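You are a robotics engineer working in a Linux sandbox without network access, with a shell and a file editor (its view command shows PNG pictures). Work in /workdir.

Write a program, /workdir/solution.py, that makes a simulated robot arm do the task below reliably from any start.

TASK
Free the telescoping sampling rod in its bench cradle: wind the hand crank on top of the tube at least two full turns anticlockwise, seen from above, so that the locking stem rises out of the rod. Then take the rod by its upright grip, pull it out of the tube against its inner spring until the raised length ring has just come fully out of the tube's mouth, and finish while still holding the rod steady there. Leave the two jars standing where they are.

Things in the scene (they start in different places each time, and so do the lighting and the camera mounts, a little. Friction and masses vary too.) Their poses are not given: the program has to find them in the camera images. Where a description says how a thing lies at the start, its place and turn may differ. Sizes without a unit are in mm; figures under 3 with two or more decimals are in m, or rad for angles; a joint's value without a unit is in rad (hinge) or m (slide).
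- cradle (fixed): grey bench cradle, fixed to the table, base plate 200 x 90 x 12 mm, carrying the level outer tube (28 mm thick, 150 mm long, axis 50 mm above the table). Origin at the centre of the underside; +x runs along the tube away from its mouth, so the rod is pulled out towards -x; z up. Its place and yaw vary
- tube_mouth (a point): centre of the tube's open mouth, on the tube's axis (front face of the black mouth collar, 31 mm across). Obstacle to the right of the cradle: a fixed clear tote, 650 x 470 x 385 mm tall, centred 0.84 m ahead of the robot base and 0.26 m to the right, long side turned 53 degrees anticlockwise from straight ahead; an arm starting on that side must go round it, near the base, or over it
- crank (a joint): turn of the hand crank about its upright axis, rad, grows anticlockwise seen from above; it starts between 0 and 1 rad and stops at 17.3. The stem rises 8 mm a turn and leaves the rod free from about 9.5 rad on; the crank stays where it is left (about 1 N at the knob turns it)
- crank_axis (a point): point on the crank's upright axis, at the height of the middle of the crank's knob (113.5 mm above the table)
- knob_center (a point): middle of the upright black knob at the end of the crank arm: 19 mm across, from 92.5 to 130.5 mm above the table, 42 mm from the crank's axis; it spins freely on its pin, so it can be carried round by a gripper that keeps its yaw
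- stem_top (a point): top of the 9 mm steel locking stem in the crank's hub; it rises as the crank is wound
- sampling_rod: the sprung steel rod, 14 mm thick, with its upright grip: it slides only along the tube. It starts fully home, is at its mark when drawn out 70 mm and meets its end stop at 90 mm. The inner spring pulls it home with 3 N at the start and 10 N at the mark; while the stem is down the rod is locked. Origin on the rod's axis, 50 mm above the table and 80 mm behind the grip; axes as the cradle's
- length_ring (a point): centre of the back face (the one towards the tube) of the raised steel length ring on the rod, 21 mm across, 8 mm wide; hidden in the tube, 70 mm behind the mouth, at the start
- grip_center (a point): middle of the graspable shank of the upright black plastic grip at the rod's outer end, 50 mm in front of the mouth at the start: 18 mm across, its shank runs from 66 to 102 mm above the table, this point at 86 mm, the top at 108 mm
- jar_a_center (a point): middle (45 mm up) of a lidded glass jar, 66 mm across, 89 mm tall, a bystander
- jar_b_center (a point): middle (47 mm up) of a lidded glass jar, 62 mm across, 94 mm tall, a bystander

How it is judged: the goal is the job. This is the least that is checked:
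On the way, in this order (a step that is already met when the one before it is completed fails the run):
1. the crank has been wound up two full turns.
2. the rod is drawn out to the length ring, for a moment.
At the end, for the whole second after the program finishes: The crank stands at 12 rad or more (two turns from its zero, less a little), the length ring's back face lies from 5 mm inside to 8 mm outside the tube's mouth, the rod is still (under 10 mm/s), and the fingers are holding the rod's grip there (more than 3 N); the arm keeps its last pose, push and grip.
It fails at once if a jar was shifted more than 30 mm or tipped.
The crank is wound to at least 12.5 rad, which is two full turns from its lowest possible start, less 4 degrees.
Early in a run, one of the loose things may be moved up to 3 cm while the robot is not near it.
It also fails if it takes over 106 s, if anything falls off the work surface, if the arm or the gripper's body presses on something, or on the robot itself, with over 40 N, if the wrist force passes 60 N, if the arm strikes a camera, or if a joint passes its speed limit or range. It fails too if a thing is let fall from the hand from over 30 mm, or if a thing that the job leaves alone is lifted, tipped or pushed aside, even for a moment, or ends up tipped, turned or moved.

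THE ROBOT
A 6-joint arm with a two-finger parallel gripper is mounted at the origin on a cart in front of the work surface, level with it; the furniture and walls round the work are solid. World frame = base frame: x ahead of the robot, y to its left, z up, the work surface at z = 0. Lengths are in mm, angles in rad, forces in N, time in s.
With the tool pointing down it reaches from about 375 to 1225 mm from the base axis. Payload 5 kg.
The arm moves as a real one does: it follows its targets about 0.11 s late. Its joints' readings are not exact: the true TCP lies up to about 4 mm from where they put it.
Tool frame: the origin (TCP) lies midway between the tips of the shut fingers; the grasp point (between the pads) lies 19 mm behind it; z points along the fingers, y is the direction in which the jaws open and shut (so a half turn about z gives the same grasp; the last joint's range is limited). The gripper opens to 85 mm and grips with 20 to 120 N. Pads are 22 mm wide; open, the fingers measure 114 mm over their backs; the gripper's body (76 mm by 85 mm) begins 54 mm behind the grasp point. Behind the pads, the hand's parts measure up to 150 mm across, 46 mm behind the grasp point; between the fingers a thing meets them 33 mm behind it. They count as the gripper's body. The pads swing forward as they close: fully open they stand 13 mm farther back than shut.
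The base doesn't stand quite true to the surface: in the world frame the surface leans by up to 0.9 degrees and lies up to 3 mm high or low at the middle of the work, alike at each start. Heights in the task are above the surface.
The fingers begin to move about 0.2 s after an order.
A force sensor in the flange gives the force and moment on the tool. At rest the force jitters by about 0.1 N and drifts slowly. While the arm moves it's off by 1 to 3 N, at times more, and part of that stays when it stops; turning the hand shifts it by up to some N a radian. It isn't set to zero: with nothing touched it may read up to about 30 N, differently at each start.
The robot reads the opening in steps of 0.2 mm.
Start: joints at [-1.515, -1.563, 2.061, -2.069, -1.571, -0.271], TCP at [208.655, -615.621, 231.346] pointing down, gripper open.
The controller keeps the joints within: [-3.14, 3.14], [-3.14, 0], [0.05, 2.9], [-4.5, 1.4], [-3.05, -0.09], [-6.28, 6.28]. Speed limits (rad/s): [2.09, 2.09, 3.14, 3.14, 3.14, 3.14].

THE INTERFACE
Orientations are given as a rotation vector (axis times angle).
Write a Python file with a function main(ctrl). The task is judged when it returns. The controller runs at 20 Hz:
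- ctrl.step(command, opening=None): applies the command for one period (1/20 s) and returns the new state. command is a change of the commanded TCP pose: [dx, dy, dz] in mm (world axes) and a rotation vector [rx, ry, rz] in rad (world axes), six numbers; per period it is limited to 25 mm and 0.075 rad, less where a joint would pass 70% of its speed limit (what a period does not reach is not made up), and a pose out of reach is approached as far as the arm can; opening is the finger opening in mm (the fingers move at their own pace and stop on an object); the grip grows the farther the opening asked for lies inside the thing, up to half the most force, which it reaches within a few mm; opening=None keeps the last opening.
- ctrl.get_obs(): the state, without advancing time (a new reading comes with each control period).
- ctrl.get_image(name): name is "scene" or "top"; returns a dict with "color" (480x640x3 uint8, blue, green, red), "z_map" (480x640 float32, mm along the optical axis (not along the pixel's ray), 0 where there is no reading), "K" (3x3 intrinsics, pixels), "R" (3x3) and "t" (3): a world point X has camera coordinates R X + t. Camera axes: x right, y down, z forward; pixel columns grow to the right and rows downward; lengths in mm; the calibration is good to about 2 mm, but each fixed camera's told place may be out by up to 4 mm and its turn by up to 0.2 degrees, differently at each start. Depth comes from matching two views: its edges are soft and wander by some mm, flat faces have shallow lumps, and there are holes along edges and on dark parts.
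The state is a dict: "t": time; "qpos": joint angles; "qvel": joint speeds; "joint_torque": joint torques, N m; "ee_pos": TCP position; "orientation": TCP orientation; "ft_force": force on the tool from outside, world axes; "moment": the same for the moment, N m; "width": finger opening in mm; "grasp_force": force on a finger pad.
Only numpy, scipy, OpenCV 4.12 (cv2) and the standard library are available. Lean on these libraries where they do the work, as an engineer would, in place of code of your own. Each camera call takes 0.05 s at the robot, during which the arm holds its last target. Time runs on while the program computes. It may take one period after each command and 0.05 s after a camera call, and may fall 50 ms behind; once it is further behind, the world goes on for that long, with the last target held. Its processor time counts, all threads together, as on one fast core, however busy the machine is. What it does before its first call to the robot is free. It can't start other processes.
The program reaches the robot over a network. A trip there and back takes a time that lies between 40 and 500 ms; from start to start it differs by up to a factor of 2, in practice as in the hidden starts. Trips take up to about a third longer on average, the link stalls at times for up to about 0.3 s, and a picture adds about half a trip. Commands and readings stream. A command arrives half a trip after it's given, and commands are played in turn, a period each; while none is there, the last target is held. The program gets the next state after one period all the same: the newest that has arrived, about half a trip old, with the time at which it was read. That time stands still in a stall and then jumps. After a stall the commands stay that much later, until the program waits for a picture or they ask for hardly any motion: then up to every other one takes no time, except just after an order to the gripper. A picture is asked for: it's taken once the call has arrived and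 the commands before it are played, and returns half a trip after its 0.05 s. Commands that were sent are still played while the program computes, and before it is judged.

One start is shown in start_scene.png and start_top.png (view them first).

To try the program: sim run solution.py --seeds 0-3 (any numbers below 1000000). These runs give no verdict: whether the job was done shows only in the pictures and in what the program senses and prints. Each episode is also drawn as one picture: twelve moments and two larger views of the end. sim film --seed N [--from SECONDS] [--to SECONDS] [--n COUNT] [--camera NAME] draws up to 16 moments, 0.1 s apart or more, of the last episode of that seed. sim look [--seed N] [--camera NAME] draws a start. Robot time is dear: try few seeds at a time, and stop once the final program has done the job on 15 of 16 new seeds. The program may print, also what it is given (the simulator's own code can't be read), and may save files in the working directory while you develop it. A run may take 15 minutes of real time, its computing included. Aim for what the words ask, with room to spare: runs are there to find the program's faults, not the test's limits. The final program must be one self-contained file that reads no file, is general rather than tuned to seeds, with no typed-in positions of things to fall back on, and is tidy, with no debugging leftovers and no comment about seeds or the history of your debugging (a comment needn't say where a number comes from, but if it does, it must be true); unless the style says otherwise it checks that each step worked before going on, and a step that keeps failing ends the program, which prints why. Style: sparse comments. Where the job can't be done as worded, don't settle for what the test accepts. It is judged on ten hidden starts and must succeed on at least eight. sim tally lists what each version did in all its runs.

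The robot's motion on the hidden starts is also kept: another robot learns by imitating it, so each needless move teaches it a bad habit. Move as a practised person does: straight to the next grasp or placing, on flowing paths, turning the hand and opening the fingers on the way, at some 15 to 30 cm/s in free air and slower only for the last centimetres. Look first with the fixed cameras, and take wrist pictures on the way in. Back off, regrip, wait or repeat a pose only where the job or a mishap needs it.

View /workdir/start_scene.png

View /workdir/start_top.png

```bash
cd /workdir; ls -la; sim --help; sim run --help; sim look --help; sim film --help; python3 -V; nproc
```

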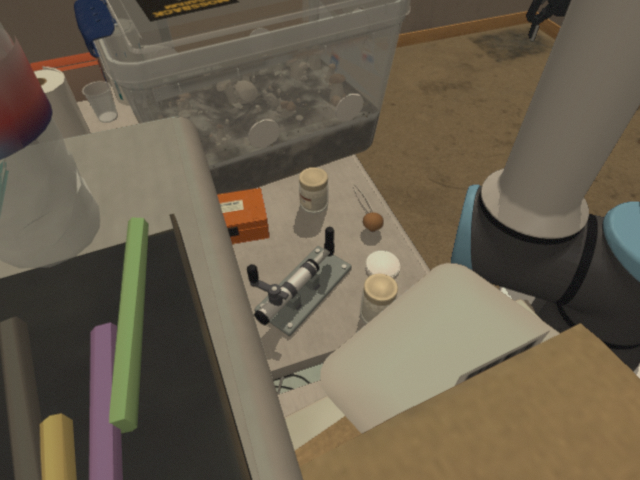

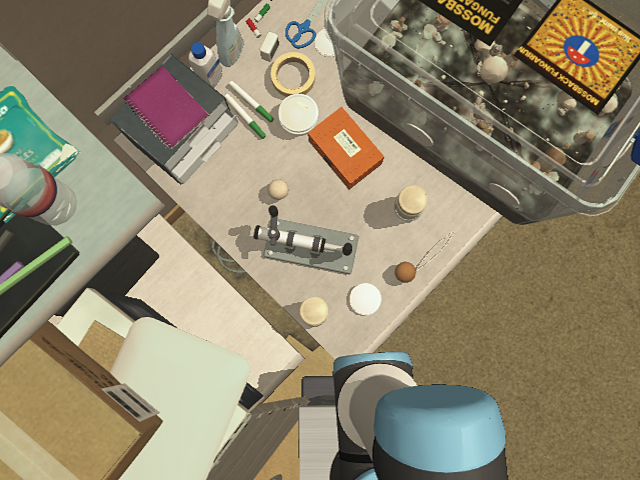

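```text
total 904
drwxr-xr-x  3 agent agent   4096 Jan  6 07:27 .
drwxr-xr-x 23 root  root    4096 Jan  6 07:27 ..
drwxr-xr-x  2 agent agent   4096 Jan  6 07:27 pics
-rw-r--r--  1 agent agent 394816 Jan  1  1970 start_scene.png
-rw-r--r--  1 agent agent 515229 Jan  1  1970 start_top.png
usage: sim [-h] {run,look,film,tally} ...

positional arguments:
  {run,look,film,tally}

options:
  -h, --help            show this help message and exit
usage: sim run [-h] [--seeds SEEDS] [--film] program

positional arguments:
  program

options:
  -h, --help     show this help message and exit
  --seeds SEEDS
  --film
usage: sim look [-h] [--seed SEED] [--camera CAMERA]

options:
  -h, --help       show this help message and exit
  --seed SEED
  --camera CAMERA
usage: sim film [-h] [--seed SEED] [--from START] [--to STOP] [--n N]
                [--camera CAMERA]

options:
  -h, --help       show this help message and exit
  --seed SEED
  --from START
  --to STOP
  --n N
  --camera CAMERA
Python 3.13.15
4
```

```bash
cd /workdir; mkdir -p data; cat > cap.py <<'E'
import numpy as np, pickle, time, os
def main(ctrl):
    o=ctrl.get_obs(); print(o)
    d={'obs':o}
    for i,n in enumerate(['top','scene','top','scene']):
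        d[n+str(i//2)]=ctrl.get_image(n); print(ctrl.get_obs()['t'])
    k=len(os.listdir('/workdir/data'))
    pickle.dump(d,open(f'/workdir/data/s{k}_{time.time_ns()}.pkl','wb'))
    for n in ['top0','scene0']: print(d[n]['K'],d[n]['R'],-d[n]['R'].T@d[n]['t'])
E
time sim run cap.py --seeds 0-7; ls data pics
```

```text
seed 0: ran (2.57 s)
  peaks (forces smoothed over 0.04 s; joint_speed as a share of its limit): {'wrist_N': 0.03, 'joint_speed': 0.0}
  printed:
    {'t': 0.0, 'qpos': array([-1.51500194, -1.56330088,  2.06120376, -2.06879941, -1.57079939,
           -0.27100517]), 'qvel': array([ 1.73665979e-03, -1.18858736e-03, -4.05181091e-03, -1.57719494e-03,
           -3.96461161e-03,  8.93208871e-05]), 'joint_torque': array([-5.97216694e-01, -4.13725262e+01, -4.15982876e+01, -4.15228268e+00,
           -1.30991067e-02,  9.03170132e-03]), 'ee_pos': array([ 208.6540438 , -615.6186352 ,  231.34429482]), 'orientation': array([ 2.55315667e+00, -1.83043516e+00,  9.49644334e-05]), 'ft_force': array([  6.55478923,  12.33183172, -20.63881891]), 'moment': array([ 0.40833499, -0.02352018,  0.11623845]), 'grasp_force': 0.0, 'width': 85.47}
    0.225
    0.5417
    0.8333
    1.1583
    [[630.51846427   0.         321.84687874]
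     [  0.         630.51846427 237.59503667]
     [  0.           0.           1.        ]] [[ 0.00406705 -0.99995931 -0.00805237]
     [-0.98816153 -0.00278385 -0.1533918 ]
     [ 0.15336315  0.00858089 -0.98813264]] [ 292.6171546   101.13078274 1389.95805107]
    [[450.88825717   0.         314.1972019 ]
     [  0.         450.88825717 238.20211378]
     [  0.           0.           1.        ]] [[-0.92006868 -0.3909093  -0.02575929]
     [-0.28512121  0.71327059 -0.64027413]
     [ 0.26866246 -0.58175166 -0.76771446]] [238.97796849 569.40397949 730.70333183]
seed 1: ran (2.63 s)
  peaks (forces smoothed over 0.04 s; joint_speed as a share of its limit): {'wrist_N': 0.05, 'joint_speed': 0.0}
  printed:
    {'t': 0.0, 'qpos': array([-1.51499953, -1.56329867,  2.06120038, -2.06880182, -1.5707987 ,
           -0.27099878]), 'qvel': array([-0.00085687,  0.00063967, -0.00349866, -0.00017238,  0.00325238,
            0.00336176]), 'joint_torque': array([-5.92295253e-01, -4.14022861e+01, -4.15870551e+01, -4.14891234e+00,
            1.19794635e-02,  2.10878868e-02]), 'ee_pos': array([ 208.65588126, -615.62082235,  231.34529242]), 'orientation': array([ 2.55315112e+00, -1.83043887e+00,  9.93106713e-05]), 'ft_force': array([  1.76279407, -11.94628676,  -5.32712473]), 'moment': array([ 0.03268952, -0.00173048,  0.02354302]), 'grasp_force': 0.0, 'width': 85.47}
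    0.25
    0.5417
    0.85
    1.2
    [[630.51846427   0.         321.84687874]
     [  0.         630.51846427 237.59503667]
     [  0.           0.           1.        ]] [[-0.01925395 -0.99980285 -0.00485216]
     [-0.99147951  0.01971856 -0.12876162]
     [ 0.12883191  0.00233165 -0.9916637 ]] [ 294.8848861    89.71567343 1386.95795813]
    [[450.88825717   0.         314.1972019 ]
     [  0.         450.88825717 238.20211378]
     [  0.           0.           1.        ]] [[-0.8909994  -0.45380637 -0.01341092]
     [-0.34243507  0.6911422  -0.63644377]
     [ 0.29809109 -0.56247865 -0.7712065 ]] [254.25508569 587.15583179 735.56463869]
seed 2: ran (2.4 s)
  peaks (forces smoothed over 0.04 s; joint_speed as a share of its limit): {'wrist_N': 0.03, 'joint_speed': 0.0}
  printed:
    {'t': 0.0, 'qpos': array([-1.51499627, -1.56329858,  2.06120194, -2.06879964, -1.57080133,
           -0.27099684]), 'qvel': array([-0.00132457, -0.00170193,  0.00208897,  0.00133689,  0.00143511,
           -0.00266841]), 'joint_torque': array([-5.97135165e-01, -4.14222911e+01, -4.15991745e+01, -4.15273511e+00,
           -1.10398196e-02, -1.63940272e-02]), 'ee_pos': array([ 208.65703958, -615.6186846 ,  231.34401176]), 'orientation': array([ 2.55315340e+00, -1.83043797e+00,  9.23294541e-05]), 'ft_force': array([ -0.49246701,  -4.39607182, -17.76223846]), 'moment': array([ 0.09789467, -0.26835762,  0.06453593]), 'grasp_force': 0.0, 'width': 85.47}
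    0.2583
    0.5083
    0.7417
    1.0083
    [[630.51846427   0.         321.84687874]
     [  0.         630.51846427 237.59503667]
     [  0.           0.           1.        ]] [[-0.02879463 -0.99944097 -0.016989  ]
     [-0.98850807  0.03099469 -0.14795649]
     [ 0.14840035  0.01253341 -0.98884794]] [ 279.24185999   82.87326619 1413.42841106]
    [[450.88825717   0.         314.1972019 ]
     [  0.         450.88825717 238.20211378]
     [  0.           0.           1.        ]] [[-0.89927982 -0.43729105 -0.00850596]
     [-0.3325909   0.69633735 -0.63600125]
     [ 0.28404067 -0.56911408 -0.77164115]] [234.88965677 567.38353654 741.23342643]
seed 3: ran (2.49 s)
  peaks (forces smoothed over 0.04 s; joint_speed as a share of its limit): {'wrist_N': 0.03, 'joint_speed': 0.0}
  printed:
    {'t': 0.0, 'qpos': array([-1.51499862, -1.56329902,  2.06119952, -2.06879992, -1.57079545,
           -0.27100005]), 'qvel': array([-0.00194221,  0.00185242,  0.00011444,  0.00208346, -0.00157831,
           -0.00178767]), 'joint_torque': array([-6.16129927e-01, -4.14559014e+01, -4.16042873e+01, -4.12727382e+00,
           -3.30404238e-04, -3.30077926e-03]), 'ee_pos': array([ 208.65737862, -615.62049336,  231.3458189 ]), 'orientation': array([ 2.55315522e+00, -1.83043759e+00,  1.02609075e-04]), 'ft_force': array([5.8784561 , 0.11359919, 0.81702562]), 'moment': array([-0.00973481, -0.07537946,  0.05155082]), 'grasp_force': 0.0, 'width': 85.47}
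    0.225
    0.4833
    0.8167
    1.1083
    [[630.51846427   0.         321.84687874]
     [  0.         630.51846427 237.59503667]
     [  0.           0.           1.        ]] [[-0.01242649 -0.99979736 -0.01583716]
     [-0.99060398  0.01446642 -0.13599438]
     [ 0.13619593  0.01399842 -0.99058302]] [ 294.75299865   82.37032925 1408.85614539]
    [[450.88825717   0.         314.1972019 ]
     [  0.         450.88825717 238.20211378]
     [  0.           0.           1.        ]] [[-0.89196583 -0.452085    0.00401402]
     [-0.35261332  0.69009623 -0.63200557]
     [ 0.28295017 -0.56514277 -0.77495345]] [243.76627361 578.56455208 745.52250417]
seed 4: ran (2.72 s)
  peaks (forces smoothed over 0.04 s; joint_speed as a share of its limit): {'wrist_N': 0.05, 'joint_speed': 0.0}
  printed:
    {'t': 0.0, 'qpos': array([-1.51499896, -1.56329856,  2.06120126, -2.06879798, -1.5707982 ,
           -0.27100021]), 'qvel': array([-0.00054869,  0.00086665, -0.00136277, -0.00169037, -0.00256843,
            0.00098145]), 'joint_torque': array([-6.01093049e-01, -4.14398998e+01, -4.16043889e+01, -4.14373523e+00,
           -3.13360310e-02, -1.24653046e-02]), 'ee_pos': array([ 208.65628887, -615.61909695,  231.34422463]), 'orientation': array([ 2.55315627e+00, -1.83043868e+00,  9.51801872e-05]), 'ft_force': array([-14.78578913,  -1.36149474,  -4.40071965]), 'moment': array([-0.07044048,  0.4072623 ,  0.11991701]), 'grasp_force': 0.0, 'width': 85.47}
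    0.2667
    0.6583
    0.9667
    1.275
    [[630.51846427   0.         321.84687874]
     [  0.         630.51846427 237.59503667]
     [  0.           0.           1.        ]] [[-0.03136031 -0.99948956 -0.00609497]
     [-0.98739152  0.03192619 -0.15504422]
     [ 0.15515967  0.00115589 -0.98788873]] [ 296.68022432   88.23891307 1384.42532088]
    [[450.88825717   0.         314.1972019 ]
     [  0.         450.88825717 238.20211378]
     [  0.           0.           1.        ]] [[-0.90052704 -0.43477208 -0.00492864]
     [-0.33317088  0.69727896 -0.63466465]
     [ 0.2793711  -0.5698906  -0.77277195]] [250.40825999 589.8788063  755.43624221]
seed 5: ran (2.69 s)
  peaks (forces smoothed over 0.04 s; joint_speed as a share of its limit): {'wrist_N': 0.05, 'joint_speed': 0.0}
  printed:
    {'t': 0.0, 'qpos': array([-1.51499843, -1.56330113,  2.06120063, -2.0688036 , -1.57079774,
           -0.27100325]), 'qvel': array([ 8.80320977e-04,  3.93669203e-03, -2.12445333e-03, -3.36370235e-03,
            3.18482837e-04,  3.03525331e-05]), 'joint_torque': array([-5.98848210e-01, -4.14814945e+01, -4.16271203e+01, -4.13327502e+00,
           -3.74271890e-02,  1.05196071e-02]), 'ee_pos': array([ 208.65684663, -615.6208339 ,  231.34689691]), 'orientation': array([ 2.55315418e+00, -1.83043030e+00,  1.04429398e-04]), 'ft_force': array([  2.71107514, -14.46436671,  -2.86830799]), 'moment': array([-0.98762388, -0.09940151, -0.43839088]), 'grasp_force': 0.0, 'width': 85.47}
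    0.4333
    0.7
    1.0083
    1.3167
    [[630.51846427   0.         321.84687874]
     [  0.         630.51846427 237.59503667]
     [  0.           0.           1.        ]] [[-0.01834464 -0.99978826 -0.00932275]
     [-0.98688931  0.01960182 -0.1602038 ]
     [ 0.16035262  0.00626164 -0.98703993]] [ 270.29236769   88.48268687 1413.68985762]
    [[450.88825717   0.         314.1972019 ]
     [  0.         450.88825717 238.20211378]
     [  0.           0.           1.        ]] [[-0.89060415 -0.45438826 -0.01885611]
     [-0.32866339  0.67173268 -0.66389426]
     [ 0.31433202 -0.58506967 -0.7475887 ]] [244.91260777 595.77621754 733.11112172]
seed 6: ran (2.63 s)
  peaks (forces smoothed over 0.04 s; joint_speed as a share of its limit): {'wrist_N': 0.04, 'joint_speed': 0.0}
  printed:
    {'t': 0.0, 'qpos': array([-1.51500216, -1.56330153,  2.06120054, -2.06880095, -1.57080214,
           -0.27099725]), 'qvel': array([-2.16627501e-03,  3.21207533e-03, -1.97042356e-05, -1.98650207e-03,
           -2.03893425e-03,  1.26125189e-03]), 'joint_torque': array([-6.08150134e-01, -4.14422951e+01, -4.16006760e+01, -4.12246738e+00,
            1.06799056e-02,  1.01019708e-02]), 'ee_pos': array([ 208.65323745, -615.62094459,  231.34688186]), 'orientation': array([ 2.55314440e+00, -1.83044210e+00,  9.69143765e-05]), 'ft_force': array([-6.32717054, 16.49516022,  1.81418042]), 'moment': array([ 0.50947296,  0.24330401, -0.47624068]), 'grasp_force': 0.0, 'width': 85.47}
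    0.175
    0.5083
    0.7833
    1.25
    [[630.51846427   0.         321.84687874]
     [  0.         630.51846427 237.59503667]
     [  0.           0.           1.        ]] [[ 0.02298015 -0.99965468 -0.01274502]
     [-0.98913679 -0.02088323 -0.14550705]
     [ 0.14519065  0.01595035 -0.98927512]] [ 278.96048503   69.26603629 1413.01157977]
    [[450.88825717   0.         314.1972019 ]
     [  0.         450.88825717 238.20211378]
     [  0.           0.           1.        ]] [[-0.91149425 -0.41056947 -0.02471718]
     [-0.30001144  0.70475126 -0.64289874]
     [ 0.28137406 -0.57858307 -0.76555227]] [256.07629127 595.32555133 756.71058254]
seed 7: ran (2.91 s)
  peaks (forces smoothed over 0.04 s; joint_speed as a share of its limit): {'wrist_N': 0.05, 'joint_speed': 0.0}
  printed:
    {'t': 0.0, 'qpos': array([-1.51500127, -1.56329848,  2.06120002, -2.06880453, -1.57079818,
           -0.27100247]), 'qvel': array([-1.63434379e-03,  1.20213095e-04, -9.78394090e-05,  3.21472694e-04,
            2.27243514e-03, -2.07859020e-03]), 'joint_torque': array([-6.01682344e-01, -4.14167077e+01, -4.16190709e+01, -4.10082393e+00,
           -2.84294514e-02, -3.16075705e-02]), 'ee_pos': array([ 208.65501158, -615.62217423,  231.34572541]), 'orientation': array([ 2.55315134e+00, -1.83043527e+00,  1.02792398e-04]), 'ft_force': array([  3.48337445, -11.56893976,   1.2493489 ]), 'moment': array([-0.26860698, -0.09623426, -0.11509184]), 'grasp_force': 0.0, 'width': 85.47}
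    0.3
    0.675
    1.0583
    1.5083
    [[630.51846427   0.         321.84687874]
     [  0.         630.51846427 237.59503667]
     [  0.           0.           1.        ]] [[-0.01666569 -0.99974997  0.0149084 ]
     [-0.99078752  0.01450843 -0.13464617]
     [ 0.1343962  -0.01701502 -0.99078159]] [ 296.73043857   99.73691604 1383.27579468]
    [[450.88825717   0.         314.1972019 ]
     [  0.         450.88825717 238.20211378]
     [  0.           0.           1.        ]] [[-0.88893647 -0.45764036 -0.01890133]
     [-0.32850465  0.66576899 -0.6699525 ]
     [ 0.31918122 -0.58933603 -0.74216332]] [225.59376834 574.43972278 728.88553156]
8 run
data:
s0_1799220738752472436.pkl
s1_1799220739057579341.pkl
s2_1799220739357034840.pkl
s3_1799220739660731077.pkl
s4_1799220765909175229.pkl
s5_1799220766676696227.pkl
s6_1799220767371854054.pkl
s7_1799220768347252646.pkl

pics:

real	1m0.410s
user	0m0.074s
sys	0m0.020s
```

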